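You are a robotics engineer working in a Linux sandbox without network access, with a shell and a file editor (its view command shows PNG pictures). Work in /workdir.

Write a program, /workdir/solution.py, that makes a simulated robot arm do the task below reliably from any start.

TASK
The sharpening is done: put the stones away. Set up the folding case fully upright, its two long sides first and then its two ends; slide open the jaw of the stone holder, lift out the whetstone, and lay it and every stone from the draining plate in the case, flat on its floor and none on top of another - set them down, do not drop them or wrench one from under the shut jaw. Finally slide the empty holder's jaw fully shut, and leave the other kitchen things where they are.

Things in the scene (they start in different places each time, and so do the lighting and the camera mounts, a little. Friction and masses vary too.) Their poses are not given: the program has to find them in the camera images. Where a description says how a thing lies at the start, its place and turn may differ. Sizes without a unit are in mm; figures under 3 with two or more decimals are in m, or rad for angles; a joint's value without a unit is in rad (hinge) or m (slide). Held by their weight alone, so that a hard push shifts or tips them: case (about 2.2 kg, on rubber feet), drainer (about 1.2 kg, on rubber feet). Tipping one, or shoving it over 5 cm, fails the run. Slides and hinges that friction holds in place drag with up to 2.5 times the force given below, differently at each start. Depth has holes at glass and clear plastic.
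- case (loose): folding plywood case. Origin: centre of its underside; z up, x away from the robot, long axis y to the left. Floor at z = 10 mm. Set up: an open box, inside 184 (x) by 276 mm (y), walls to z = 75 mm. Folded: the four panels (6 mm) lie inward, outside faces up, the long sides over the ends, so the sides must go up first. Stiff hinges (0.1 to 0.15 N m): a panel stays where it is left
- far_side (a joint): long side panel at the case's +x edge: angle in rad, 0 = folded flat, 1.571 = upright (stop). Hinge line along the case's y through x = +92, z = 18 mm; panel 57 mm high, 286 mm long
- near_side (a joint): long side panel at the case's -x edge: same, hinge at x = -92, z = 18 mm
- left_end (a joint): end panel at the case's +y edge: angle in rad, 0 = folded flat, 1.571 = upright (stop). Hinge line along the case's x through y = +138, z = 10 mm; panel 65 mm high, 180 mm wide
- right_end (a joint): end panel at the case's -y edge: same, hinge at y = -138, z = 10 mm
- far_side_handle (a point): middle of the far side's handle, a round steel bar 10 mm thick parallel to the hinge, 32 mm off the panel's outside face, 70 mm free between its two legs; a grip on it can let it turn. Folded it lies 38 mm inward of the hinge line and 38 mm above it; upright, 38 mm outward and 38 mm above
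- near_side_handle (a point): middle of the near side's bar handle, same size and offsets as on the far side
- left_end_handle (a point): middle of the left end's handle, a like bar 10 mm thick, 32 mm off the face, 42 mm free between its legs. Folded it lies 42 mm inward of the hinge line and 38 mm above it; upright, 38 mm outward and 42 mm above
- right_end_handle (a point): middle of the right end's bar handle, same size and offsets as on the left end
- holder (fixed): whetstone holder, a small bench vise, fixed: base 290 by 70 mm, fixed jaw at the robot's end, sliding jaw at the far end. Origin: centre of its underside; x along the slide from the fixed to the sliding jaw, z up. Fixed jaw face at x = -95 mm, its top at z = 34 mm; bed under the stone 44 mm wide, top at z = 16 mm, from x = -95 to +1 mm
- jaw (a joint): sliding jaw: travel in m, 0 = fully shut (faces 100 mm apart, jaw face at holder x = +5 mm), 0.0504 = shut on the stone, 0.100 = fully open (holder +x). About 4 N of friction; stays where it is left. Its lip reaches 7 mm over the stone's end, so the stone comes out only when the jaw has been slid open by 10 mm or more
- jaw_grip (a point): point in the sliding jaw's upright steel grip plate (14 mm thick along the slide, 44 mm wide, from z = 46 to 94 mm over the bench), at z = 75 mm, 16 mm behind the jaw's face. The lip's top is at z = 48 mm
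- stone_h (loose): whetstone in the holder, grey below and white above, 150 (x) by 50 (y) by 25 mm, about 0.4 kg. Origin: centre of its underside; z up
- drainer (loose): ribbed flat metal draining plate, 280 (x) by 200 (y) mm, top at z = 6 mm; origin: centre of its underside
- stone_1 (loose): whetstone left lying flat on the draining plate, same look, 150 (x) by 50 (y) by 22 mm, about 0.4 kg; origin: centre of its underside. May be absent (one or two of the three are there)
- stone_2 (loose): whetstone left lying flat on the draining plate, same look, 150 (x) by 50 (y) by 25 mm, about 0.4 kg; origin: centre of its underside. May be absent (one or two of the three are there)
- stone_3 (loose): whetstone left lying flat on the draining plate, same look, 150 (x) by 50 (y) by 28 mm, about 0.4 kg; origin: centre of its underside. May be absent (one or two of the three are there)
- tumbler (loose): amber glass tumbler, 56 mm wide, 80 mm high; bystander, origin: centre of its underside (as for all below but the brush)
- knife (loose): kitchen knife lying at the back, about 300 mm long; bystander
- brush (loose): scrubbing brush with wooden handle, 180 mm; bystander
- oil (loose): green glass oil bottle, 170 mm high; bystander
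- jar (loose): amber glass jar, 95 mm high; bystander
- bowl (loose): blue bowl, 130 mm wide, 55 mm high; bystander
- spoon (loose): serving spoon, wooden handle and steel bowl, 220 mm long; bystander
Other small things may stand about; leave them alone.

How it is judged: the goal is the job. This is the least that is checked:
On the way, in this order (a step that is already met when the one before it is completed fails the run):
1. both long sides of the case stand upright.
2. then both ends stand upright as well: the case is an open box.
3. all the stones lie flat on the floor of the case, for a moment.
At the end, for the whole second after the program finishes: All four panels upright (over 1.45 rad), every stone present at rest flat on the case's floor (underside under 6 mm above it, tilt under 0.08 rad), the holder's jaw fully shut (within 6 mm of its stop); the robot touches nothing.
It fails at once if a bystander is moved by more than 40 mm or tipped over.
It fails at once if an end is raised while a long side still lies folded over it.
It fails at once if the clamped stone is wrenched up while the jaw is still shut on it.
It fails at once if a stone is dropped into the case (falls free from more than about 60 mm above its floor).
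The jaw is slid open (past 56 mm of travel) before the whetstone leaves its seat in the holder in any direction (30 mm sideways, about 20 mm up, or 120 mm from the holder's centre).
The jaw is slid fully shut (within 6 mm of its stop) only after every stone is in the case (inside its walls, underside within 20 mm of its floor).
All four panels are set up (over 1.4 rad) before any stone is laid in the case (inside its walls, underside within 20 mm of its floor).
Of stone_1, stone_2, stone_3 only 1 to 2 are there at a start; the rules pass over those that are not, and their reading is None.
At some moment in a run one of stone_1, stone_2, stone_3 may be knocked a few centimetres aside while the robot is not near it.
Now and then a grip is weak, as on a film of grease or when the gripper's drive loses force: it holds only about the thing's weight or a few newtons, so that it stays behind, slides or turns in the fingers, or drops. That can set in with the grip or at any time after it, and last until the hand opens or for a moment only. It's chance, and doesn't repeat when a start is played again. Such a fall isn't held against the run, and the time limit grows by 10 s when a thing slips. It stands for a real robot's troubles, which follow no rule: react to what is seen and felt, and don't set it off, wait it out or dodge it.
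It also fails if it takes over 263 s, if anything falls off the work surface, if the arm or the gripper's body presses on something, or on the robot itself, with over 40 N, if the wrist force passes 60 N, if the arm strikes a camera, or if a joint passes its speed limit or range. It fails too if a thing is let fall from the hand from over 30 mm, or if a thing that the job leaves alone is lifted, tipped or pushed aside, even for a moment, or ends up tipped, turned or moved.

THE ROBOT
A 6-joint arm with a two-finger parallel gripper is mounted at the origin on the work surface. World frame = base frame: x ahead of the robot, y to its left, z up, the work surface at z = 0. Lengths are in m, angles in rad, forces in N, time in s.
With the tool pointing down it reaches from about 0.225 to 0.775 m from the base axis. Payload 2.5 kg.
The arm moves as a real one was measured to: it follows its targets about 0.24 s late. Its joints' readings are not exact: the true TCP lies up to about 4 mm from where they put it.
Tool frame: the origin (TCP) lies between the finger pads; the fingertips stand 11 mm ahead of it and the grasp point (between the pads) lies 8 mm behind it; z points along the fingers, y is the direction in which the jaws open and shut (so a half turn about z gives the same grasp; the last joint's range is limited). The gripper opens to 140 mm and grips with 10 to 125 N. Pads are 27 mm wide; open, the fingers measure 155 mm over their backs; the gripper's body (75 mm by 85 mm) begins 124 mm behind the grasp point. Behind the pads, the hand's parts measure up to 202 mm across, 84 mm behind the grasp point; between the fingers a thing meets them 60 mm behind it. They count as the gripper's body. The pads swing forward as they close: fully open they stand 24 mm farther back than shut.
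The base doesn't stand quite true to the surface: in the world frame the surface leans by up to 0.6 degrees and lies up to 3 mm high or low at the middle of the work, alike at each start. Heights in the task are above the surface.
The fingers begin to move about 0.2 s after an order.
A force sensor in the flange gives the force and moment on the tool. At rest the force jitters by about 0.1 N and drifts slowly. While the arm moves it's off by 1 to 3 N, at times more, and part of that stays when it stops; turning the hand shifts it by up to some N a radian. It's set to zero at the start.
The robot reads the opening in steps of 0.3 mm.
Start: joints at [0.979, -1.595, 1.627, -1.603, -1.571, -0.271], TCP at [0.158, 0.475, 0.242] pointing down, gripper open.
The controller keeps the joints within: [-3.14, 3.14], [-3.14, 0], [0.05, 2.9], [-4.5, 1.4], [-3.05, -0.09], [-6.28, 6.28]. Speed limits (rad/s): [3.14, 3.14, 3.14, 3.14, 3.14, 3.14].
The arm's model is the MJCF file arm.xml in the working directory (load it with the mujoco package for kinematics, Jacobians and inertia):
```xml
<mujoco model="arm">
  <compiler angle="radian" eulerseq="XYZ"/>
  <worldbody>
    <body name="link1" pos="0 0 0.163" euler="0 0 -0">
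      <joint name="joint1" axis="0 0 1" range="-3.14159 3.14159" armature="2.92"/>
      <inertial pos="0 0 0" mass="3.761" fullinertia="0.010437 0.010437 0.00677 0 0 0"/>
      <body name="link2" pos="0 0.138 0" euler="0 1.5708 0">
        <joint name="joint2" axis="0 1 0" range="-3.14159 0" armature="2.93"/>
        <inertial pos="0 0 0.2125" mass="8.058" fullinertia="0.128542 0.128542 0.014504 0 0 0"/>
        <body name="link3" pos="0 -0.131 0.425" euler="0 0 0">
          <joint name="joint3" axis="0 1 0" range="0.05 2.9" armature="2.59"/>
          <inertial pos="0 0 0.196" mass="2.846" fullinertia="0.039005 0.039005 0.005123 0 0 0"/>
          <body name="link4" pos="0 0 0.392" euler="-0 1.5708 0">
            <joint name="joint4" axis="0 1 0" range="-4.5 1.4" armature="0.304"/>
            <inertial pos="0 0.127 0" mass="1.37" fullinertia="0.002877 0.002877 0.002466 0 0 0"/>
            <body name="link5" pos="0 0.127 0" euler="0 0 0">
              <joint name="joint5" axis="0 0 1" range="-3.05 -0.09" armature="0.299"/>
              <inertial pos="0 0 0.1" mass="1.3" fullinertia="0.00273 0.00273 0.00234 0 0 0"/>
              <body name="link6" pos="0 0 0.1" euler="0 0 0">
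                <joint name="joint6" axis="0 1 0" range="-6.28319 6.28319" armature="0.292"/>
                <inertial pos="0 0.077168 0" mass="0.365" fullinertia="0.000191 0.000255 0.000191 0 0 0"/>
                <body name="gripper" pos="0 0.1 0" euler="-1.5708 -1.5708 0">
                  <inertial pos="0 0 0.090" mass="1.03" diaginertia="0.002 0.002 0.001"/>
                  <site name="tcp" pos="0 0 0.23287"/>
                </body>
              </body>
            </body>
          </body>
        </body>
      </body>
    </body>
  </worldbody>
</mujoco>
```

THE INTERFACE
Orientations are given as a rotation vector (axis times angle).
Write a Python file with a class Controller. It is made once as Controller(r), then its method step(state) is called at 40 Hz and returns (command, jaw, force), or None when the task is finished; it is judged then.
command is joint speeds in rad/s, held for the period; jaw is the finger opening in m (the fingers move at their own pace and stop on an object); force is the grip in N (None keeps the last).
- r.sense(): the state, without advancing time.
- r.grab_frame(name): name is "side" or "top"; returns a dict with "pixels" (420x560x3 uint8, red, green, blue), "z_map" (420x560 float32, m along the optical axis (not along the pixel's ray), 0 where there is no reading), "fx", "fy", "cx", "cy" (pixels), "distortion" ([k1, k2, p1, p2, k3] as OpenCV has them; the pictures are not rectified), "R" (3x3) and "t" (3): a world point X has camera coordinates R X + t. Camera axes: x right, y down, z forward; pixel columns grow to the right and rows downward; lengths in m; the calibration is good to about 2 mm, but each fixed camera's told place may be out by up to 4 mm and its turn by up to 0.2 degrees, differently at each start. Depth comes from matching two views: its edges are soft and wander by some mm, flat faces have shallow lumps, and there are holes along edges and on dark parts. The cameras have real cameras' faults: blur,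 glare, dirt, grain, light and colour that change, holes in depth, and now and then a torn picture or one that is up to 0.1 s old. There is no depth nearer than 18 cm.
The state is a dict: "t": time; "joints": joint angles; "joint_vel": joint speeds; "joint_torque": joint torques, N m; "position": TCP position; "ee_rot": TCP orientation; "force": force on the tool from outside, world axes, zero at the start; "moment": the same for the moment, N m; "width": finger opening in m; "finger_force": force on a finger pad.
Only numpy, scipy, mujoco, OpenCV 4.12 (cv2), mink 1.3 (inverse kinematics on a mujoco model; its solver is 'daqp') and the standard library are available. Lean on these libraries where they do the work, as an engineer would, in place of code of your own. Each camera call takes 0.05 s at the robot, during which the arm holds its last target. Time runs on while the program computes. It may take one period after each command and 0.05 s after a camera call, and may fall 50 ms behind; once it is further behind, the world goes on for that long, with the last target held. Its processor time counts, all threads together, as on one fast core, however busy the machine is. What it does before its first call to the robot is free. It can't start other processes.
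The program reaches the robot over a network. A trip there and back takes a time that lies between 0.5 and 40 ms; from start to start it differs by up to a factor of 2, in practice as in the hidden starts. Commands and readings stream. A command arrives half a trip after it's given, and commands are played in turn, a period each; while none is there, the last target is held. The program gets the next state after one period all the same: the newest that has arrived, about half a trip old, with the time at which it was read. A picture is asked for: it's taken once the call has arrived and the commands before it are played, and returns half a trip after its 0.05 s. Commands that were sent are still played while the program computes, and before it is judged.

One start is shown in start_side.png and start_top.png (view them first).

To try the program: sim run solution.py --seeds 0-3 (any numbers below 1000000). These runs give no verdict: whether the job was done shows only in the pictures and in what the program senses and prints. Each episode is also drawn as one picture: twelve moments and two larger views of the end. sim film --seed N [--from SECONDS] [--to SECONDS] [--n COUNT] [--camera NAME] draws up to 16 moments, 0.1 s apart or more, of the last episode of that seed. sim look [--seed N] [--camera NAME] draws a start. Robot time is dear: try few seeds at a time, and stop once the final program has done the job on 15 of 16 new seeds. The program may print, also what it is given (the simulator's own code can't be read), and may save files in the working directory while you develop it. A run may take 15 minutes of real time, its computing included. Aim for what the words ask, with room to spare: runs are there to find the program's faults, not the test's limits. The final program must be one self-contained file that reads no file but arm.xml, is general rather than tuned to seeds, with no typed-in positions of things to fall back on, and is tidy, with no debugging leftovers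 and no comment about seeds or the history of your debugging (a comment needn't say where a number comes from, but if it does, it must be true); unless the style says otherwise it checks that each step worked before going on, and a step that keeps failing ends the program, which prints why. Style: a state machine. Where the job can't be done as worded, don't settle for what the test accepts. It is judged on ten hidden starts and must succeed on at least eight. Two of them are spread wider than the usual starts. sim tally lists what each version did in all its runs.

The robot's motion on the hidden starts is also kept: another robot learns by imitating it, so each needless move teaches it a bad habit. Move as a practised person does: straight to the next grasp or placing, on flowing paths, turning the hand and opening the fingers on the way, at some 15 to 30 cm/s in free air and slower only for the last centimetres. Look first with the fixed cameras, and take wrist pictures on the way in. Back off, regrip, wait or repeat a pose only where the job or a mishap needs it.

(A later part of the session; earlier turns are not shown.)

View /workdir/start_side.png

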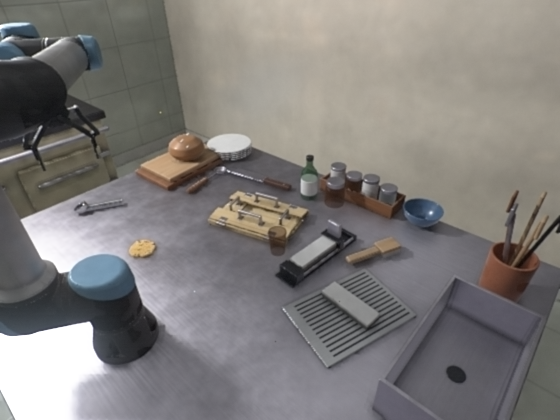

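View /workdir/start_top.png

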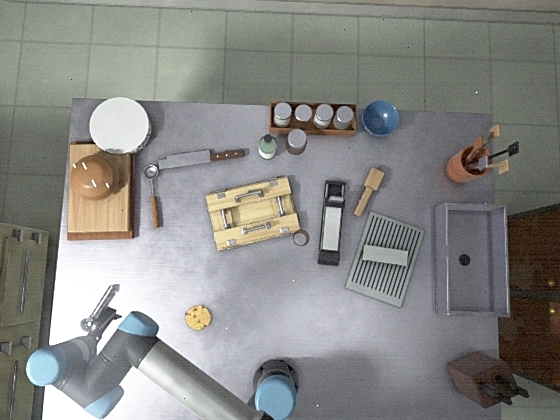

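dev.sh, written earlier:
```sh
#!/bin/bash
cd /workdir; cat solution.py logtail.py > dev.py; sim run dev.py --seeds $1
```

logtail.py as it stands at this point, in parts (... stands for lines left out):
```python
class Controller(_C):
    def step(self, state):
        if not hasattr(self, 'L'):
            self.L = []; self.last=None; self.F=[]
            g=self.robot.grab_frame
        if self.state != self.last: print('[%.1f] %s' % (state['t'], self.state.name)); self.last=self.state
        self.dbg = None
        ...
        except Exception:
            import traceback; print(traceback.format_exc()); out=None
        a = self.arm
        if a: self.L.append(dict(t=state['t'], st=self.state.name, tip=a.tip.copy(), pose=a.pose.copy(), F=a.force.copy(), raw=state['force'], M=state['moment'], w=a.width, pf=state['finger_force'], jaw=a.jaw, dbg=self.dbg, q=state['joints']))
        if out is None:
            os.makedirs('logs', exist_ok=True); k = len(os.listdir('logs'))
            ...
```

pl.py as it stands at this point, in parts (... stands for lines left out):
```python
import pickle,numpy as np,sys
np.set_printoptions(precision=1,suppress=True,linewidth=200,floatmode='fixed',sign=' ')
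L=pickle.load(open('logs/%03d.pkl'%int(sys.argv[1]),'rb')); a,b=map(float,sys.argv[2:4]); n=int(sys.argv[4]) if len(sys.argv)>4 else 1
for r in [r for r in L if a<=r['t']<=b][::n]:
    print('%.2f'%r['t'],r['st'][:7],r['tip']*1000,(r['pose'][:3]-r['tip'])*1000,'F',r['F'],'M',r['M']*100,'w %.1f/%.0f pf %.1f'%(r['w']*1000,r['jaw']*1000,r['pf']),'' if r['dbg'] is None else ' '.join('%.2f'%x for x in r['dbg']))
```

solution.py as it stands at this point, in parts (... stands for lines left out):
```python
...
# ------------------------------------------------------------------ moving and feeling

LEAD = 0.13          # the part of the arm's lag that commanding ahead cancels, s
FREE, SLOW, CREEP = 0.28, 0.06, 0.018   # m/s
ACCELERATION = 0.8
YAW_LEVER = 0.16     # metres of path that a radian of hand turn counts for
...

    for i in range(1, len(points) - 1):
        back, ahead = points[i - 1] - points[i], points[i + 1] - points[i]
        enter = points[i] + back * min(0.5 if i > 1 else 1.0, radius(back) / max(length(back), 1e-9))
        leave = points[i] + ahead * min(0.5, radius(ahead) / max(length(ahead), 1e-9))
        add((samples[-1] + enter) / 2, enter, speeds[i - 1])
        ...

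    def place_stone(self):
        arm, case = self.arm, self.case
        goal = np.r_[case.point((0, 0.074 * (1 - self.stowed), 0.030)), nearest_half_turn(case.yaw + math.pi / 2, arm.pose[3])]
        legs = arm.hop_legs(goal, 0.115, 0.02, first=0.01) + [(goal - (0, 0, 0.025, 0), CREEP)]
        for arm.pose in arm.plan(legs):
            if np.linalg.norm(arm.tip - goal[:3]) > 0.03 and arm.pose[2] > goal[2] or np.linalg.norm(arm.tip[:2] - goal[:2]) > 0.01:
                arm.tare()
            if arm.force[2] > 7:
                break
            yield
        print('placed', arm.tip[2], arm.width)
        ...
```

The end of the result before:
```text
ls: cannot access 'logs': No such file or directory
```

```bash
cd /workdir; python - <<'E'
s=open('solution.py').read()
s=s.replace('''        enter = points[i] + back * min(0.5''','''        if abs(back @ ahead) > 0.999 * np.linalg.norm(back) * np.linalg.norm(ahead):
            add((samples[-1] + points[i]) / 2, points[i], speeds[i - 1])
            continue
        enter = points[i] + back * min(0.5''')
s=s.replace('''0.074 * (1 - self.stowed), 0.030))''','''0.074 * (1 - self.stowed), 0.026))''')
s=s.replace('''            if arm.force[2] > 7:
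''','''            elif arm.pose[2] < goal[2]:
                arm.grip = 15
            if arm.force[2] > 4:
''').replace("0.28, 0.06, 0.018","0.28, 0.06, 0.012")
open('solution.py','w').write(s)
s=open('logtail.py').read()
a=s.index("        if a: self.L.append"); 
s=s[:a]+'''        if a:
            pickle.dump(dict(t=state['t'], st=self.state.name, tip=a.tip.copy(), pose=a.pose.copy(), F=a.force.copy(), raw=state['force'], M=state['moment'], w=a.width, pf=state['finger_force'], jaw=a.jaw, dbg=self.dbg, q=state['joints'], grip=a.grip), self.L); self.L.flush()
        return out
'''
s=s.replace("self.L = []; self.last=None; self.F=[]\n            g=self.robot.grab_frame","""self.last=None; k=0
            while True:
                try: self.L=open('logs/%03d.pkl'%k,'xb'); break
                except FileExistsError: k+=1
            self.k=k; print('log',k)""")
open('logtail.py','w').write(s)
s=open('pl.py').read()
s=s.replace("L=pickle.load(open('logs/%03d.pkl'%int(sys.argv[1]),'rb'));","""def ld(k):
    f=open('logs/%03d.pkl'%k,'rb'); L=[]
    try:
        while 1: L.append(pickle.load(f))
    except EOFError: return L
L=ld(int(sys.argv[1]));""")
open('pl.py','w').write(s)
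E
mkdir -p logs; ./dev.sh 3
```

```text
seed 3: ran (62.22 s, 1.1 s of it while the program computed)
  peaks (forces smoothed over 0.04 s; joint_speed as a share of its limit): {'wrist_N': 20.0, 'joint_speed': 0.49}
  printed:
    log 0
    [0.0] SURVEY
    [1.0] RAISE_PANEL
    near side felt 6.689511099485137 4.7409854975335
      stop 1.604206108296039 12.833124627487942 7.081279670119262 -0.39399432728045447 [  2.55627336 -13.33242032]
    far side felt 3.722298636469155 0.9883701763903898
      stop 1.529206108296038 12.9570009956191 5.622061210082016 0.7230000221520794 [ -1.57772549 -10.49667234]
    left end felt 0.2579677185621221 0.2579677185621221
      stop 1.597956108296039 14.931187658002397 8.190207398247633 1.6496736005632626 [ 6.15172371e-03 -1.19035643e+01]
    right end felt 0.10671311675926243 0.10671311675926243
      stop 1.597956108296039 12.416176903349418 6.313594681771098 1.6685344291633812 [  0.23839933 -12.20023918]
    [23.1] OPEN_JAW
    plate -0.1355728479646817 -0.1355728479646817
    [27.2] PICK_STONE
    stone 0.7851398034413277 0.04902
    [30.8] PLACE_STONE
    placed 0.020865400238522663 0.047595
    stones [Thing(origin=array([ 0.5806    , -0.4334    ,  0.02458114]), yaw=np.float64(1.0705308845299308)), Thing(origin=array([ 0.4774    , -0.31      ,  0.02829393]), yaw=np.float64(0.9655308845299309)), Thing(origin=array([ 0.4902    , -0.2908    ,  0.02827905]), yaw=np.float64(0.9445308845299311))]
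    [35.0] CHOOSE_STONE
    [35.0] PICK_STONE
    stone 1.6555636546520605 0.049304999999999995
    [40.3] PLACE_STONE
    placed 0.014759502367375093 0.04788
    stones [Thing(origin=array([ 0.4774    , -0.3092    ,  0.02996634]), yaw=np.float64(0.965997959330498))]
    [45.9] CHOOSE_STONE
    [45.9] PICK_STONE
    stone 1.8435404391845711 0.04902
    [50.3] PLACE_STONE
    placed 0.018742244142539242 0.04788
    stones []
    [54.9] CHOOSE_STONE
    [54.9] SHUT_JAW
    shut -0.0005582945433440165 5.967804900365677
    [60.2] WITHDRAW
seed 3 drawn, picture: /workdir/pics/film_27_3.png
1 run
```

View /workdir/pics/film_27_3.png

```bash
cd /workdir; python pl.py 0 2.5 7.5 2; python pl.py 0 28.5 35.5 3
```

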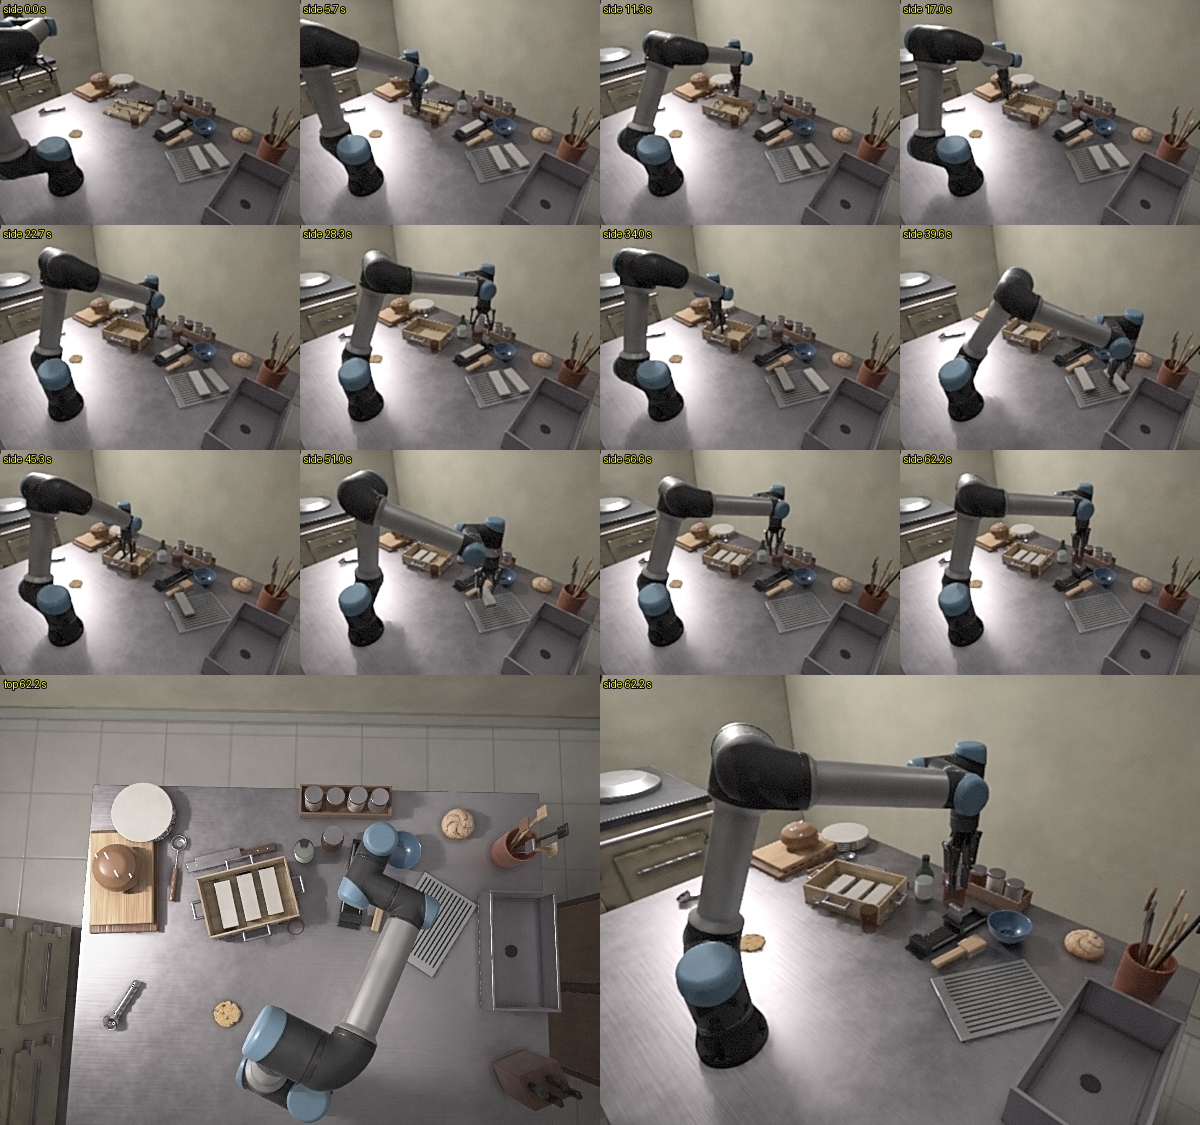

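```text
2.52 RAISE_P [ 394.3  288.9  158.6] [ 28.5 -22.5 -10.8] F [-0.4  0.4  0.3] M [-0.9  2.2  2.0] w 39.9/40 pf 0.0 
2.57 RAISE_P [ 404.5  280.8  154.4] [ 28.5 -22.5 -10.8] F [-0.3  0.2 -0.3] M [-1.0  2.8  1.6] w 39.9/40 pf 0.0 
2.62 RAISE_P [ 414.8  272.7  150.3] [ 28.5 -22.5 -10.9] F [-0.1  0.6 -0.8] M [-1.4  5.8  2.4] w 39.9/40 pf 0.0 
2.67 RAISE_P [ 425.0  264.5  146.1] [ 28.4 -22.5 -10.9] F [ 0.1  0.3 -0.7] M [-1.8  3.0  2.0] w 39.9/40 pf 0.0 
2.72 RAISE_P [ 435.3  256.4  142.0] [ 28.5 -22.5 -10.9] F [-0.4 -0.2  1.2] M [-0.5  3.0  1.6] w 39.9/40 pf 0.0 
2.77 RAISE_P [ 445.5  248.2  137.8] [ 28.5 -22.5 -11.0] F [-0.5 -0.7  0.0] M [-0.6  2.3 -0.1] w 39.9/40 pf 0.0 
2.82 RAISE_P [ 455.8  240.1  133.6] [ 28.4 -22.4 -11.3] F [-0.2  0.6 -0.2] M [-1.8  1.9  0.0] w 39.9/40 pf 0.0 
2.87 RAISE_P [ 466.0  232.0  129.6] [ 28.1 -22.2 -12.4] F [-0.1 -0.2 -0.6] M [-2.4  1.8  0.6] w 39.9/40 pf 0.0 
2.92 RAISE_P [ 476.2  223.8  125.6] [ 27.1 -21.4 -14.5] F [-0.7  0.4 -0.4] M [-0.9  1.4  1.6] w 39.9/40 pf 0.0 
2.97 RAISE_P [ 486.4  215.8  121.1] [ 24.6 -19.4 -16.8] F [ 1.0 -0.9  0.1] M [-2.8  0.8  1.0] w 39.9/40 pf 0.0 
3.02 RAISE_P [ 496.2  208.0  115.8] [ 20.1 -15.9 -18.8] F [ 0.2 -0.2  0.3] M [-5.3 -4.3  1.7] w 39.9/40 pf 0.0 
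3.07 RAISE_P [ 505.1  201.0  109.7] [ 14.0 -11.1 -20.0] F [-0.1 -0.7  0.8] M [-9.1 -9.9  1.1] w 39.9/40 pf 0.0 
3.12 RAISE_P [ 512.2  195.2  102.9] [  7.7  -6.0 -20.9] F [ 0.2  0.9 -0.2] M [-15.4 -14.8   0.2] w 39.9/40 pf 0.0 
3.17 RAISE_P [ 517.0  191.3   95.5] [  2.9  -2.0 -21.5] F [ 1.2  0.1 -0.3] M [-16.4 -13.2   0.9] w 39.9/40 pf 0.0 
3.22 RAISE_P [ 519.7  189.1   88.0] [  0.2   0.1 -20.7] F [ 0.1 -1.1  0.6] M [-12.6 -10.4   0.6] w 39.9/40 pf 0.0 
3.27 RAISE_P [ 520.7  188.4   80.2] [ -0.7   0.8 -17.7] F [-0.1  1.0 -0.2] M [-5.1 -3.1  1.0] w 39.9/40 pf 0.0 
3.32 RAISE_P [ 520.7  188.4   72.6] [ -0.7   0.9 -13.5] F [ 0.2 -0.2  0.1] M [-2.6  1.2  1.6] w 39.9/40 pf 0.0 
3.37 RAISE_P [ 520.4  188.5   66.3] [ -0.5   0.7 -10.2] F [-0.7  0.3 -1.0] M [-2.0  3.2  0.1] w 39.9/40 pf 0.0 
3.42 RAISE_P [ 520.2  188.7   61.6] [-0.3  0.5 -8.5] F [-0.5  0.8  0.4] M [-2.4  4.0 -0.0] w 39.9/40 pf 0.0 
3.47 RAISE_P [ 520.1  188.8   58.0] [-0.2  0.4 -7.9] F [-0.3  0.9  0.4] M [-0.5  2.9 -0.8] w 39.9/40 pf 0.0 
3.52 RAISE_P [ 520.1  189.0   55.0] [-0.2  0.3 -7.9] F [-0.4  0.9  1.0] M [ 0.5  1.7  0.3] w 39.9/40 pf 0.0 
3.57 RAISE_P [ 520.0  189.0   52.0] [-0.1  0.2 -7.7] F [-1.0  1.2  1.3] M [ 0.9  3.2  0.8] w 39.9/40 pf 0.0 
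3.62 RAISE_P [ 520.0  189.1   49.2] [-0.1  0.2 -6.6] F [-0.4  0.6  0.3] M [-0.8  2.4  0.1] w 39.9/40 pf 0.0 
3.67 RAISE_P [ 520.0  189.2   46.3] [-0.1  0.1 -4.2] F [-0.5  0.5  0.8] M [-0.5  3.4  1.7] w 39.9/40 pf 0.0 
3.72 RAISE_P [ 520.0  189.2   43.9] [-0.0  0.1 -1.9] F [-0.2  0.7  0.6] M [ 0.0  2.2  0.6] w 39.9/36 pf 0.0 
3.77 RAISE_P [ 519.8  189.2   42.4] [ 0.1  0.1 -0.4] F [ 0.3  1.1  0.5] M [-0.7  4.9 -0.2] w 39.9/36 pf 0.0 
3.82 RAISE_P [ 519.8  189.2   41.7] [ 0.1  0.1  0.3] F [ 0.2  0.9  1.0] M [ 0.6  2.6  0.4] w 39.9/36 pf 0.0 
3.87 RAISE_P [ 519.9  189.2   41.6] [ 0.1  0.0  0.4] F [-0.4  0.1  0.1] M [ 1.3  3.5  1.1] w 39.9/34 pf 0.0 
3.92 RAISE_P [ 519.9  189.2   41.7] [ 0.0  0.0  0.3] F [-0.1  0.2  0.1] M [ 0.2  3.3  0.4] w 39.9/30 pf 0.0 
3.97 RAISE_P [ 519.9  189.3   41.7] [ 0.0 -0.0  0.3] F [-0.1  0.4  0.0] M [ 0.2  2.4  1.6] w 36.5/26 pf 0.0 
4.02 RAISE_P [ 519.9  189.3   41.8] [ 0.0 -0.0  0.2] F [ 0.2  0.2 -0.0] M [ 0.3  1.4  1.4] w 35.9/22 pf 0.0 
4.07 RAISE_P [ 520.0  189.2   41.8] [-0.0  0.0  0.2] F [ 0.0 -0.0  0.0] M [ 1.4  4.0  1.0] w 35.9/18 pf 0.0 
4.12 RAISE_P [ 519.9  189.2   41.9] [ 0.0  0.0  0.1] F [-0.2  0.0  0.1] M [-0.3  2.4  1.6] w 33.3/14 pf 0.0 
4.17 RAISE_P [ 520.0  189.2   42.0] [-0.0  0.0  0.0] F [-0.2  0.1  0.3] M [-0.3  3.4  0.9] w 29.4/10 pf 0.0 
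4.22 RAISE_P [ 519.9  189.2   41.9] [ 0.0  0.0  0.1] F [-0.1  0.1  0.0] M [-0.1  3.6  0.7] w 25.4/6 pf 0.0 
4.27 RAISE_P [ 519.6  189.1   41.8] [-2.1 -0.6  0.2] F [-5.0 -1.5 -2.3] M [-54.5 187.5   6.8] w 21.4/2 pf 3.0 
4.32 RAISE_P [ 518.9  189.0   41.4] [-3.5 -1.0  0.6] F [-7.8 -2.8 -5.9] M [-88.1 266.7   9.0] w 17.4/0 pf 4.5 
4.37 RAISE_P [ 517.6  188.6   41.0] [-1.6 -0.5  1.0] F [-7.4 -3.1 -4.7] M [-79.7 252.9   8.8] w 13.4/0 pf 4.2 
4.42 RAISE_P [ 515.8  188.2   41.0] [ 0.0 -0.1  1.0] F [-8.0 -2.5 -4.9] M [-75.7 227.2  10.1] w 9.4/0 pf 5.5 
4.47 RAISE_P [ 515.5  188.1   41.3] [ 0.3  0.0  0.7] F [-0.2 -0.5 -8.1] M [-16.7  -4.9  14.6] w 9.1/0 pf 10.4 
4.52 RAISE_P [ 515.4  188.0   41.4] [ 0.3  0.0  0.7] F [ 0.2 -0.2 -8.0] M [ -6.0 -20.6  14.3] w 9.1/0 pf 10.4 0.00 5.72 -5.58 -0.04
4.57 RAISE_P [ 515.3  188.0   41.4] [-0.2 -0.1  1.2] F [ 0.5 -0.0 -7.5] M [ -4.5 -26.2  14.4] w 9.1/0 pf 10.5 0.02 5.52 -5.04 -0.12
4.62 RAISE_P [ 515.3  188.0   41.4] [-1.3 -0.4  2.2] F [ 0.9 -0.1 -7.6] M [ -0.0 -34.6  16.4] w 9.1/0 pf 10.5 0.05 5.76 -5.09 -0.19
4.67 RAISE_P [ 515.0  187.9   41.7] [-2.7 -0.8  3.3] F [ 1.4  0.4 -7.8] M [  5.5 -47.0  15.0] w 9.1/0 pf 10.5 0.09 6.13 -4.99 -0.27
4.72 RAISE_P [ 514.3  187.8   42.3] [-4.2 -1.2  4.4] F [ 1.5  0.8 -7.6] M [ 10.0 -54.7  15.2] w 9.1/0 pf 10.5 0.14 5.91 -5.10 -0.35
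4.77 RAISE_P [ 513.2  187.5   43.4] [-5.9 -1.7  5.3] F [ 1.6  0.7 -7.7] M [ 16.3 -69.6  14.5] w 9.1/0 pf 10.5 0.21 5.68 -5.49 -0.43
4.82 RAISE_P [ 511.5  187.0   44.7] [-7.3 -2.1  5.7] F [ 2.4  1.5 -7.3] M [ 20.6 -82.8  13.5] w 9.1/0 pf 10.5 0.28 5.87 -5.03 -0.50
4.87 RAISE_P [ 509.3  186.4   46.5] [-8.3 -2.4  5.6] F [ 2.9  1.6 -7.7] M [ 24.0 -91.2  13.2] w 9.1/0 pf 10.4 0.35 6.22 -5.60 -0.59
4.92 RAISE_P [ 506.6  185.6   48.4] [-9.0 -2.5  5.0] F [ 3.2  0.8 -7.8] M [  25.5 -105.6   14.7] w 9.1/0 pf 10.4 0.42 5.88 -6.05 -0.67
4.97 RAISE_P [ 503.7  184.8   50.4] [-9.4 -2.7  4.3] F [ 3.3  1.2 -6.8] M [  30.7 -115.2   13.7] w 9.1/0 pf 10.4 0.49 5.33 -5.51 -0.76
5.02 RAISE_P [ 500.6  183.9   52.1] [-9.8 -2.7  3.4] F [ 5.0  1.1 -5.8] M [  38.5 -135.8   14.2] w 9.1/0 pf 10.4 0.56 6.27 -4.53 -0.83
5.07 RAISE_P [ 497.3  183.0   53.6] [-10.1  -2.8   2.6] F [ 6.2  0.7 -4.0] M [  45.7 -156.9   11.4] w 9.1/0 pf 10.4 0.63 6.70 -3.01 -0.88
5.12 RAISE_P [ 494.1  182.1   54.9] [-10.3  -2.9   1.7] F [ 6.1  1.2 -3.3] M [  56.2 -173.4   13.7] w 9.1/0 pf 10.5 0.70 6.47 -2.71 -0.93
5.17 RAISE_P [ 490.7  181.2   55.9] [-10.5  -2.9   0.8] F [ 6.2  2.0 -2.4] M [  65.3 -190.1   11.7] w 9.1/0 pf 10.6 0.77 6.55 -2.25 -0.96
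5.22 RAISE_P [ 487.4  180.2   56.7] [-10.8  -3.0   0.0] F [ 6.1  1.5  0.1] M [  72.6 -201.9   13.4] w 9.1/0 pf 10.7 0.84 6.25 -0.21 -0.96
5.27 RAISE_P [ 484.0  179.3   57.3] [-10.9  -3.0  -0.8] F [ 6.9  2.2  1.9] M [  79.6 -209.7   13.9] w 9.1/0 pf 10.8 0.91 7.39 0.99 -0.94
5.32 RAISE_P [ 480.6  178.4   57.6] [-11.1  -3.0  -1.7] F [ 6.9  1.8  6.0] M [  86.5 -208.2   14.5] w 9.1/0 pf 10.9 0.98 8.09 4.50 -0.89
5.37 RAISE_P [ 477.2  177.4   57.7] [-11.2  -3.0  -2.6] F [ 6.7  2.7  6.9] M [  87.4 -199.3   14.3] w 9.1/0 pf 10.9 1.05 8.71 4.79 -0.82
5.42 RAISE_P [ 473.6  176.4   57.4] [-10.9  -3.0  -3.2] F [ 5.6  2.6  6.6] M [  80.1 -185.7   14.3] w 9.1/0 pf 10.9 1.11 7.93 4.29 -0.76
5.47 RAISE_P [ 470.1  175.4   56.8] [-10.2  -2.7  -3.7] F [ 4.9  2.6  5.7] M [  74.7 -172.8   14.6] w 9.1/0 pf 10.9 1.17 7.21 3.21 -0.70
5.52 RAISE_P [ 466.5  174.5   55.9] [-9.0 -2.4 -3.8] F [ 4.9  2.5  4.7] M [  70.7 -169.7   13.5] w 9.1/0 pf 10.8 1.22 6.90 1.94 -0.68
5.57 RAISE_P [ 463.3  173.6   54.9] [-7.7 -2.1 -3.8] F [ 5.2  2.1  5.7] M [  67.1 -158.1   14.7] w 9.1/0 pf 10.8 1.27 7.58 2.47 -0.65
5.62 RAISE_P [ 460.4  172.8   53.7] [-6.5 -1.8 -3.6] F [ 4.6  1.7  4.2] M [  62.6 -147.9   13.4] w 9.1/0 pf 10.7 1.30 6.32 1.28 -0.63
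5.67 RAISE_P [ 458.1  172.1   52.7] [-5.6 -1.5 -3.4] F [ 4.0  1.9  5.5] M [  62.1 -145.6   14.4] w 9.1/0 pf 10.7 1.33 6.60 2.37 -0.60
5.72 RAISE_P [ 456.0  171.6   51.7] [-4.7 -1.3 -3.1] F [ 4.7  2.6  4.6] M [  65.0 -154.8   12.8] w 9.1/0 pf 10.7 1.36 6.93 1.03 -0.58
5.77 RAISE_P [ 454.4  171.1   50.7] [-4.1 -1.1 -2.8] F [ 4.3  1.9  4.7] M [  63.0 -147.0   13.7] w 9.1/0 pf 10.7 1.38 6.46 1.25 -0.56
5.82 RAISE_P [ 453.0  170.8   49.9] [-3.5 -1.0 -2.5] F [ 5.0  1.8  4.3] M [  64.2 -145.7   13.7] w 9.1/0 pf 10.7 1.40 6.77 0.41 -0.55
5.87 RAISE_P [ 451.9  170.4   49.1] [-3.1 -0.8 -2.3] F [ 3.9  2.1  3.8] M [  59.1 -133.5   14.6] w 9.1/0 pf 10.7 1.42 5.72 0.51 -0.54
5.92 RAISE_P [ 450.9  170.2   48.5] [-2.7 -0.7 -2.1] F [ 2.6  2.0  4.1] M [  57.2 -119.4   14.5] w 9.1/0 pf 10.7 1.44 4.92 1.41 -0.53
5.97 RAISE_P [ 450.1  170.0   47.9] [-2.5 -0.7 -1.9] F [ 4.0  2.3  4.2] M [  59.7 -130.4   13.6] w 9.1/0 pf 10.7 1.45 6.11 0.55 -0.52
6.02 RAISE_P [ 449.4  169.8   47.4] [-2.3 -0.6 -1.8] F [ 3.4  2.1  4.1] M [  55.9 -121.5   14.7] w 9.1/0 pf 10.7 1.46 5.54 0.78 -0.51
6.07 RAISE_P [ 448.8  169.6   46.9] [-2.2 -0.6 -1.7] F [ 3.6  2.0  4.9] M [  59.6 -125.4   15.6] w 9.1/0 pf 10.7 1.47 6.22 1.25 -0.50
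6.12 RAISE_P [ 448.3  169.4   46.4] [-2.2 -0.6 -1.7] F [ 3.7  2.0  4.4] M [  59.5 -128.1   14.0] w 9.1/0 pf 10.7 1.49 6.01 0.69 -0.49
6.17 RAISE_P [ 447.9  169.3   46.1] [-2.2 -0.6 -1.8] F [ 4.1  2.1  4.5] M [  62.8 -136.7   13.8] w 9.1/0 pf 10.6 1.50 6.38 0.47 -0.48
6.22 RAISE_P [ 447.3  169.2   45.6] [-2.2 -0.6 -1.8] F [ 3.6  1.9  4.2] M [  65.2 -140.8   15.2] w 9.1/0 pf 10.6 1.51 5.77 0.46 -0.47
6.27 RAISE_P [ 446.8  169.1   45.2] [-2.2 -0.6 -1.8] F [ 3.6  2.2  4.6] M [  60.7 -123.6   14.2] w 9.1/0 pf 10.7 1.52 6.05 0.68 -0.46
6.32 RAISE_P [ 446.4  168.9   44.8] [-2.2 -0.6 -1.8] F [ 4.0  2.1  4.5] M [  61.2 -127.8   13.8] w 9.1/0 pf 10.7 1.54 6.31 0.32 -0.46
6.37 RAISE_P [ 445.9  168.8   44.4] [-2.2 -0.6 -1.9] F [ 4.0  2.2  3.6] M [  63.7 -136.5   13.9] w 9.1/0 pf 10.6 1.55 5.64 -0.45 -0.46
6.42 RAISE_P [ 445.4  168.7   43.9] [-2.1 -0.6 -1.9] F [ 3.8  2.1  4.2] M [  62.9 -125.4   14.9] w 9.1/0 pf 10.6 1.56 5.94 0.06 -0.46
6.47 RAISE_P [ 444.9  168.5   43.5] [-2.1 -0.6 -1.9] F [ 3.6  1.9  4.5] M [  59.9 -118.0   14.2] w 9.1/0 pf 10.6 1.57 6.00 0.39 -0.45
6.52 RAISE_P [ 444.5  168.4   43.1] [-2.2 -0.6 -1.9] F [ 3.6  1.9  4.8] M [  64.7 -135.6   14.0] w 9.1/0 pf 10.7 1.59 6.20 0.51 -0.44
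6.57 RAISE_P [ 444.3  168.3   42.7] [-2.4 -0.6 -2.1] F [ 5.0  3.2  9.7] M [  89.7 -164.1   15.6] w 9.1/0 pf 11.0 1.60 10.97 2.58 -0.42
6.62 RAISE_P [ 444.2  168.3   42.6] [ 0.0 -0.0  0.1] F [  5.7   3.7  13.9] M [ 108.8 -185.1   14.5] w 9.1/28 pf 11.3 
6.67 RAISE_P [ 444.2  168.3   42.5] [ 0.1  0.1  0.2] F [  6.1   3.7  15.8] M [ 119.4 -210.1   15.7] w 9.1/28 pf 11.5 
6.72 RAISE_P [ 444.4  168.5   42.9] [-0.2 -0.1 -0.2] F [ 2.2  2.4  3.2] M [ 65.4 -68.6  14.7] w 9.1/28 pf 10.5 
6.77 RAISE_P [ 444.5  168.5   42.9] [-0.2 -0.2 -0.3] F [ 1.5  1.9  2.5] M [ 51.9 -39.6  16.3] w 9.1/28 pf 10.5 
6.82 RAISE_P [ 444.5  168.5   42.9] [-0.3 -0.2 -0.3] F [ 0.6  1.3  3.0] M [ 43.1 -24.3  14.3] w 9.1/28 pf 10.5 
6.87 RAISE_P [ 444.4  168.4   42.9] [-0.2 -0.1 -0.2] F [ 0.1 -0.0 -0.2] M [-2.6  1.3  1.3] w 15.1/28 pf 0.0 
6.92 RAISE_P [ 444.3  168.3   42.7] [-0.0 -0.0 -0.0] F [ 0.0 -0.3 -0.2] M [-1.0  2.2  0.4] w 26.5/28 pf 0.0 
6.97 RAISE_P [ 444.3  168.3   42.7] [-0.1  0.0  0.3] F [ 0.0  0.1  0.2] M [-0.4  2.4  2.2] w 27.9/28 pf 0.0 
7.02 RAISE_P [ 444.3  168.3   42.7] [-0.0  0.0  1.9] F [-0.1  0.1  0.1] M [-0.7  2.5  0.4] w 27.9/28 pf 0.0 
7.07 RAISE_P [ 444.2  168.3   42.8] [ 0.0  0.0  5.2] F [-0.1 -0.1  0.0] M [-0.1  3.6  0.5] w 27.9/28 pf 0.0 
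7.12 RAISE_P [ 444.1  168.3   43.4] [  0.1   0.0  10.1] F [ 0.3  0.2 -0.8] M [-1.1  2.4  0.3] w 27.9/28 pf 0.0 
7.17 RAISE_P [ 444.0  168.3   45.4] [  0.2   0.0  15.6] F [-0.4 -0.3 -0.4] M [-1.7  4.1  1.8] w 27.9/28 pf 0.0 
7.22 RAISE_P [ 444.0  168.3   49.1] [  0.3   0.0  21.1] F [ 0.2 -0.1 -0.5] M [-0.8  3.4  2.3] w 27.9/28 pf 0.0 
7.27 RAISE_P [ 443.9  168.2   54.8] [  0.4   0.1  24.8] F [-0.5  0.1 -0.0] M [-0.8  3.9  0.8] w 27.9/28 pf 0.0 
7.32 RAISE_P [ 443.9  168.3   62.5] [  1.2   0.3  24.9] F [-0.3 -0.0  0.7] M [-0.8  4.6  1.6] w 27.9/28 pf 0.0 
7.37 RAISE_P [ 444.1  168.3   71.5] [  4.2   1.1  22.3] F [ 0.5  0.5  0.8] M [-1.3  4.2  0.1] w 27.9/28 pf 0.0 
7.42 RAISE_P [ 444.7  168.4   80.4] [  9.7   2.7  18.6] F [-0.5  0.2  0.1] M [-3.4 11.4  1.6] w 27.9/40 pf 0.0 
7.47 RAISE_P [ 446.2  168.9   88.2] [ 17.2   4.7  14.9] F [ 0.3  0.2  0.7] M [-7.1 20.6  1.5] w 27.9/40 pf 0.0 
28.52 PICK_ST [ 636.4 -143.7  123.4] [-16.0   2.6  -1.6] F [ 0.2  1.0 -0.2] M [-1.0  3.6  1.7] w 76.1/76 pf 0.0 
28.59 PICK_ST [ 627.7 -142.3  123.2] [-15.0   2.5  -5.1] F [-0.1 -0.4 -0.2] M [-2.3  4.7  2.1] w 76.1/76 pf 0.0 
28.67 PICK_ST [ 619.4 -140.9  121.8] [-11.9   2.0 -10.3] F [-0.5 -0.8  0.0] M [-1.4  7.1  1.2] w 76.1/76 pf 0.0 
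28.74 PICK_ST [ 612.1 -139.7  117.9] [ -7.1   1.2 -15.6] F [ 0.2 -0.1  0.5] M [-1.6 13.8  0.2] w 76.1/76 pf 0.0 
28.82 PICK_ST [ 607.2 -138.9  111.1] [ -2.6   0.4 -21.3] F [-0.7  0.5 -1.1] M [  2.4  12.9   0.4] w 76.1/76 pf 0.0 
28.89 PICK_ST [ 604.9 -138.5  101.3] [ -0.3   0.1 -27.2] F [ 0.5  0.4  0.3] M [  0.1  11.6   0.6] w 76.1/76 pf 0.0 
28.97 PICK_ST [ 604.4 -138.5   88.2] [  0.2   0.0 -27.6] F [ 0.7 -0.5 -0.6] M [-1.7  5.9  1.0] w 76.1/76 pf 0.0 
29.04 PICK_ST [ 604.3 -138.4   72.9] [  0.3  -0.1 -21.5] F [-0.4 -0.0 -0.1] M [-0.7  6.3  2.0] w 76.1/76 pf 0.0 
29.12 PICK_ST [ 604.2 -138.3   59.6] [  0.4  -0.1 -13.7] F [-0.2 -0.3 -0.4] M [-0.9  4.4 -0.2] w 76.1/76 pf 0.0 
29.19 PICK_ST [ 604.1 -138.3   50.4] [ 0.5 -0.1 -9.0] F [-1.0  0.3 -0.5] M [-2.4  4.6  0.6] w 76.1/76 pf 0.0 
29.27 PICK_ST [ 604.3 -138.3   44.7] [ 0.3 -0.1 -7.8] F [-0.2  0.1  1.7] M [-2.5  5.9  1.4] w 76.1/76 pf 0.0 
29.34 PICK_ST [ 604.4 -138.4   40.2] [ 0.2 -0.0 -7.8] F [ 0.4 -0.7  1.5] M [-0.9  5.9  2.4] w 76.1/76 pf 0.0 
29.42 PICK_ST [ 604.5 -138.5   35.9] [ 0.1  0.0 -8.0] F [ 0.5  0.4  2.0] M [-0.7  5.5  1.1] w 76.1/76 pf 0.0 
29.49 PICK_ST [ 604.6 -138.4   31.5] [ 0.1 -0.0 -6.8] F [-0.0  0.9  1.0] M [-1.6  3.6  1.8] w 76.1/76 pf 0.0 
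29.57 PICK_ST [ 604.6 -138.5   27.3] [ 0.0 -0.0 -3.3] F [-0.0  1.4  1.0] M [-1.1  5.0  1.3] w 76.1/76 pf 0.0 
29.64 PICK_ST [ 604.4 -138.4   24.5] [ 0.2 -0.0 -0.5] F [-0.4  0.5 -0.1] M [-1.3  5.9  1.9] w 76.1/72 pf 0.0 
29.72 PICK_ST [ 604.4 -138.4   23.6] [ 0.2 -0.0  0.4] F [ 0.2  0.5  1.2] M [-1.1  4.9  0.9] w 76.1/72 pf 0.0 
29.79 PICK_ST [ 604.6 -138.5   23.7] [ 0.0  0.0  0.3] F [-0.3  0.1 -0.0] M [-0.2  5.4  0.9] w 76.1/66 pf 0.0 
29.87 PICK_ST [ 604.6 -138.5   23.8] [ 0.0  0.0  0.2] F [-0.2  0.1  0.3] M [-1.6  3.7  0.2] w 72.1/60 pf 0.0 
29.94 PICK_ST [ 604.6 -138.5   23.9] [ 0.0  0.0  0.1] F [-0.1  0.0  0.5] M [-1.0  4.7  1.6] w 72.1/54 pf 0.0 
30.02 PICK_ST [ 604.6 -138.5   24.0] [-0.0  0.0  0.0] F [-0.1 -0.2  0.6] M [-1.3  2.8  1.1] w 67.3/48 pf 0.0 
30.09 PICK_ST [ 604.6 -138.5   24.0] [-0.0  0.0  0.0] F [-0.0 -0.2  0.6] M [-0.0  5.0  0.5] w 61.3/42 pf 0.0 
30.17 PICK_ST [ 604.6 -138.5   24.0] [ 0.0  0.0  0.0] F [-0.1  0.0  0.5] M [-1.4  4.7 -0.2] w 55.3/36 pf 0.0 
30.24 PICK_ST [ 605.0 -137.8   24.2] [-0.4 -0.5 -0.2] F [  2.1  14.2  14.0] M [433.7 -35.8  -8.0] w 49.6/30 pf 8.7 
30.32 PICK_ST [ 605.1 -137.8   24.4] [-0.4 -0.4 -0.4] F [ 0.5  3.9  4.8] M [169.1 -21.7  -1.6] w 49.0/24 pf 20.5 
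30.39 PICK_ST [ 605.0 -137.8   24.4] [-0.4 -0.4 -0.4] F [ 0.7  3.5  4.4] M [148.8 -20.7  -2.7] w 49.0/18 pf 20.5 
30.47 PICK_ST [ 605.1 -137.8   24.4] [-0.4 -0.3 -0.4] F [ 0.6  2.7  4.3] M [134.2 -21.2  -3.5] w 49.0/12 pf 20.5 
30.54 PICK_ST [ 605.1 -137.7   24.4] [-0.4 -0.3 -0.4] F [ 0.8  2.5  4.1] M [120.5 -19.5  -1.6] w 49.0/0 pf 20.5 
30.62 PICK_ST [ 605.2 -137.9   24.7] [-0.5 -0.2 -0.7] F [-0.5  1.9  7.7] M [ 91.3  12.7   0.7] w 47.9/0 pf 51.0 
30.69 PICK_ST [ 605.2 -137.9   24.6] [-0.5 -0.1 -0.6] F [-0.5  2.0  6.9] M [ 91.0  13.7   0.9] w 47.9/0 pf 50.9 
30.77 PLACE_S [ 605.2 -137.9   24.7] [-0.5 -0.1 -0.5] F [ 0.1 -0.2  0.1] M [ 90.7  12.3   0.3] w 47.9/0 pf 50.9 
30.84 PLACE_S [ 605.2 -137.9   24.7] [-0.5 -0.1  1.2] F [ 0.1  0.0 -0.1] M [ 88.9  11.9   1.4] w 47.9/0 pf 50.9 
30.92 PLACE_S [ 605.1 -137.9   24.8] [-0.4 -0.2  5.2] F [ 0.6 -1.2 -5.3] M [ 12.3 -39.1  -2.9] w 47.6/0 pf 50.1 
30.99 PLACE_S [ 604.9 -137.9   26.3] [-0.2 -0.2  8.4] F [ 1.0 -0.4 -2.2] M [ -26.2 -201.9   11.4] w 47.6/0 pf 50.1 
31.07 PLACE_S [ 604.9 -138.0   30.1] [-0.2 -0.1 12.0] F [ 0.1 -0.3  0.2] M [ -27.6 -175.8    9.9] w 47.6/0 pf 50.2 
31.14 PLACE_S [ 604.8 -138.0   35.2] [-0.2 -0.1 18.5] F [ 0.2  0.0 -0.1] M [ -33.3 -194.3   11.6] w 47.6/0 pf 50.2 
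31.22 PLACE_S [ 604.8 -137.9   43.1] [-0.1 -0.1 26.8] F [-1.0  0.7  0.7] M [ -24.8 -141.5    7.3] w 47.6/0 pf 50.3 
31.29 PLACE_S [ 604.2 -137.8   55.1] [ 0.5 -0.2 33.5] F [-0.3 -0.1  0.4] M [-0.6  6.2  1.7] w 47.6/0 pf 50.5 
31.37 PLACE_S [ 604.2 -137.8   71.5] [ 0.5 -0.2 32.5] F [ 0.3  0.2 -0.0] M [ 0.0  5.2  1.7] w 47.6/0 pf 50.5 
31.44 PLACE_S [ 604.5 -138.0   89.6] [-0.1  1.9 25.6] F [ 1.1 -0.5  0.8] M [-2.5  4.4  2.0] w 47.6/0 pf 50.5 
31.52 PLACE_S [ 604.6 -137.7  105.0] [-1.3  9.4 18.7] F [ 0.1  0.3  0.0] M [-11.4   1.6   1.3] w 47.6/0 pf 50.5 
31.59 PLACE_S [ 604.2 -135.0  116.5] [-2.9 21.1 13.0] F [ 0.1 -0.7  0.1] M [-34.2   0.8  -0.6] w 47.6/0 pf 50.5 
31.67 PLACE_S [ 603.0 -126.5  124.8] [-4.2 31.9  7.6] F [ 0.2  0.4  0.5] M [-37.7   0.5   2.1] w 47.6/0 pf 50.5 
31.74 PLACE_S [ 601.0 -111.8  130.1] [-5.0 37.7  2.9] F [ 0.2 -0.3 -0.8] M [-26.9   0.6  -0.3] w 47.6/0 pf 50.5 
31.82 PLACE_S [598.4 -92.7 132.7] [-5.3 39.1  0.3] F [-0.3  1.6 -0.1] M [-8.3  3.6  0.9] w 47.6/0 pf 50.5 
31.89 PLACE_S [595.5 -71.9 133.3] [-5.2 38.8 -0.3] F [-0.1 -0.4 -0.6] M [-1.3  4.0  1.6] w 47.6/0 pf 50.5 
31.97 PLACE_S [592.6 -51.1 133.2] [-5.1 38.5 -0.2] F [-0.3 -0.3  1.2] M [-0.6  5.6 -0.0] w 47.6/0 pf 50.5 
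32.04 PLACE_S [589.7 -30.4 133.0] [-5.0 38.3  0.0] F [-0.8 -0.9  0.1] M [-1.0  5.6  0.7] w 47.6/0 pf 50.5 
32.12 PLACE_S [586.9  -9.7 132.9] [-5.0 38.1  0.1] F [ 0.2  0.7  1.2] M [-2.1  4.6  2.8] w 47.6/0 pf 50.5 
32.19 PLACE_S [ 584.0   11.0  132.8] [-4.9 38.0  0.2] F [-0.6  0.1 -0.7] M [-2.3  5.0  2.2] w 47.6/0 pf 50.5 
32.27 PLACE_S [ 581.2   31.5  132.7] [-4.9 38.0  0.3] F [ 1.2  0.4  0.7] M [-1.5  4.4  0.8] w 47.6/0 pf 50.5 
32.34 PLACE_S [ 578.4   52.1  132.7] [-4.9 38.0  0.3] F [-0.8 -0.5  0.1] M [-1.0  6.1  2.4] w 47.6/0 pf 50.5 
32.42 PLACE_S [ 575.6   72.6  132.7] [-4.9 38.0  0.3] F [ 0.0  0.4  1.4] M [-1.6  6.6  0.2] w 47.6/0 pf 50.5 
32.49 PLACE_S [ 572.8   93.1  132.7] [-4.9 38.0  0.3] F [ 1.2 -1.2 -1.1] M [-2.1  5.4  2.2] w 47.6/0 pf 50.5 
32.57 PLACE_S [ 569.9  113.7  132.7] [-4.8 38.0  0.3] F [ 0.7 -0.1  0.2] M [-1.1  5.3  3.0] w 47.6/0 pf 50.5 
32.64 PLACE_S [ 567.1  134.2  132.7] [-4.9 38.0  0.3] F [ 0.3  0.9  0.8] M [-1.2  5.3  2.1] w 47.6/0 pf 50.5 
32.72 PLACE_S [ 564.3  154.7  132.7] [-4.9 38.0  0.3] F [-0.6  0.4 -0.2] M [-2.2  5.8  2.0] w 47.6/0 pf 50.5 
32.79 PLACE_S [ 561.5  175.2  132.6] [-4.9 38.0  0.3] F [-0.5  0.9  0.3] M [-1.5  4.3  1.3] w 47.6/0 pf 50.5 
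32.87 PLACE_S [ 558.7  195.7  132.6] [-4.9 37.9 -0.6] F [-0.7 -0.8 -1.2] M [-1.4  4.8  0.8] w 47.6/0 pf 50.5 
32.94 PLACE_S [ 555.9  216.3  132.5] [-4.6 36.0 -3.8] F [ 1.1 -1.1  0.2] M [-1.8  5.1  1.7] w 47.6/0 pf 50.5 
33.02 PLACE_S [ 553.3  236.5  131.4] [-3.8 29.1 -8.8] F [-0.9  1.6  0.6] M [ 10.5   8.4   1.1] w 47.6/0 pf 50.5 
33.09 PLACE_S [ 550.8  254.3  127.8] [ -2.3  17.9 -14.1] F [ 0.0  0.6  0.7] M [ 26.8  10.4   1.7] w 47.6/0 pf 50.5 
33.17 PLACE_S [ 549.1  267.0  121.3] [ -0.7   6.6 -19.6] F [ 0.1  0.4 -0.6] M [ 35.4  11.3   1.1] w 47.6/0 pf 50.5 
33.24 PLACE_S [ 548.2  273.3  112.2] [  0.2   0.3 -26.5] F [ 0.8  0.1  1.3] M [ 25.3  11.2   0.7] w 47.6/0 pf 50.5 
33.32 PLACE_S [ 548.1  274.8   99.6] [  0.3  -1.2 -30.8] F [ 0.0 -2.1  1.0] M [ 6.2  6.5  0.7] w 47.6/0 pf 50.5 
33.39 PLACE_S [ 548.2  274.7   83.5] [  0.2  -1.1 -27.7] F [ 0.2  0.4 -0.9] M [-2.1  3.1  0.6] w 47.6/0 pf 50.5 
33.47 PLACE_S [ 547.9  274.2   67.1] [  0.5  -0.6 -19.8] F [-0.3 -0.2  0.0] M [-2.7  5.5  1.2] w 47.6/0 pf 50.5 
33.54 PLACE_S [ 547.7  273.9   54.2] [  0.7  -0.2 -12.0] F [ 0.0  0.1  0.2] M [-1.8  5.6  0.9] w 47.6/0 pf 50.5 
33.62 PLACE_S [ 547.7  273.7   45.9] [ 0.7 -0.1 -8.1] F [ 0.1  1.0 -0.8] M [-2.0  7.1  0.6] w 47.6/0 pf 50.5 
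33.69 PLACE_S [ 547.8  273.6   40.5] [ 0.6  0.0 -7.2] F [-0.1  2.1 -0.1] M [-1.0  5.0  0.4] w 47.6/0 pf 50.5 
33.77 PLACE_S [ 548.0  273.6   36.1] [ 0.4  0.0 -7.4] F [ 0.4  0.3  0.8] M [-0.7  4.7  0.9] w 47.6/0 pf 50.5 
33.84 PLACE_S [ 548.1  273.6   31.8] [ 0.3  0.0 -6.4] F [-0.1  1.9  0.8] M [-2.3  5.2  1.6] w 47.6/0 pf 50.5 
33.92 PLACE_S [ 548.1  273.5   27.7] [ 0.3  0.1 -3.4] F [ 0.4  0.9 -0.5] M [-0.8  3.4  1.6] w 47.6/0 pf 50.5 
33.99 PLACE_S [ 548.0  273.5   24.8] [ 0.4  0.1 -1.4] F [-0.4  0.8 -0.2] M [-2.6  7.6  2.1] w 47.6/0 pf 50.5 
34.07 PLACE_S [ 548.0  273.5   23.4] [ 0.4  0.1 -0.9] F [ 0.2  0.7  0.5] M [-1.2  5.0  1.0] w 47.6/0 pf 50.5 
34.14 PLACE_S [ 548.1  273.5   22.5] [ 0.3  0.1 -1.0] F [ 0.3  0.8  0.6] M [-0.6  4.4  1.3] w 47.6/0 pf 50.5 
34.22 PLACE_S [ 548.1  273.5   21.8] [ 0.3  0.1 -1.1] F [ 0.2  0.9  0.7] M [-3.1  4.7  0.8] w 47.6/0 pf 50.5 
34.29 PLACE_S [ 548.1  273.5   21.0] [ 0.3  0.1 -1.2] F [-1.4  0.2  3.7] M [-10.2  39.1   1.9] w 47.6/0 pf 50.8 
34.37 PLACE_S [ 548.3  273.6   20.8] [-0.2 -0.0  0.1] F [-7.3 -1.9 18.6] M [-57.8 240.6   9.0] w 47.6/64 pf 52.0 
34.44 PLACE_S [ 548.3  273.6   20.9] [-0.1 -0.1 -0.0] F [-2.0  0.3  6.5] M [-12.4  49.2   9.9] w 47.6/64 pf 51.0 
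34.52 PLACE_S [ 548.3  273.6   20.9] [-0.1 -0.1 -0.1] F [-0.4  1.0  4.8] M [ 5.0  6.1  7.0] w 47.6/64 pf 50.8 
34.59 PLACE_S [ 548.2  273.6   20.8] [ 0.0  0.0  0.0] F [-0.2  1.1  3.7] M [-1.6  6.9  1.6] w 53.6/64 pf 0.0 
35.00 PICK_ST [ 548.2  273.6   20.9] [-0.0  0.0  0.1] F [ 0.2  0.0  0.2] M [-1.4  3.9  0.8] w 64.1/64 pf 0.0 
35.08 PICK_ST [ 548.2  273.6   20.9] [-0.0 -0.0  1.9] F [-0.1 -0.0 -0.1] M [-1.7  4.8  0.8] w 64.1/64 pf 0.0 
35.15 PICK_ST [ 548.1  273.5   21.2] [ 0.1  0.1  7.5] F [ 0.2  0.1 -0.1] M [-2.0  3.5  1.2] w 64.1/64 pf 0.0 
35.23 PICK_ST [ 548.0  273.5   23.5] [  0.2   0.1  15.7] F [-0.2 -0.5 -0.4] M [-3.0  4.0  1.6] w 64.1/64 pf 0.0 
35.30 PICK_ST [ 547.9  273.5   29.9] [  0.3   0.1  24.4] F [ 0.3  0.6  1.1] M [-1.1  4.6  1.0] w 64.1/64 pf 0.0 
35.38 PICK_ST [ 547.9  273.5   40.7] [  0.3   0.1  32.1] F [ 0.4 -0.2  0.1] M [-1.7  4.6  0.7] w 64.1/64 pf 0.0 
35.45 PICK_ST [ 548.0  273.5   56.1] [  0.2   0.1  33.5] F [-0.9 -0.3 -0.9] M [-2.8  5.6  1.0] w 64.1/64 pf 0.0
```

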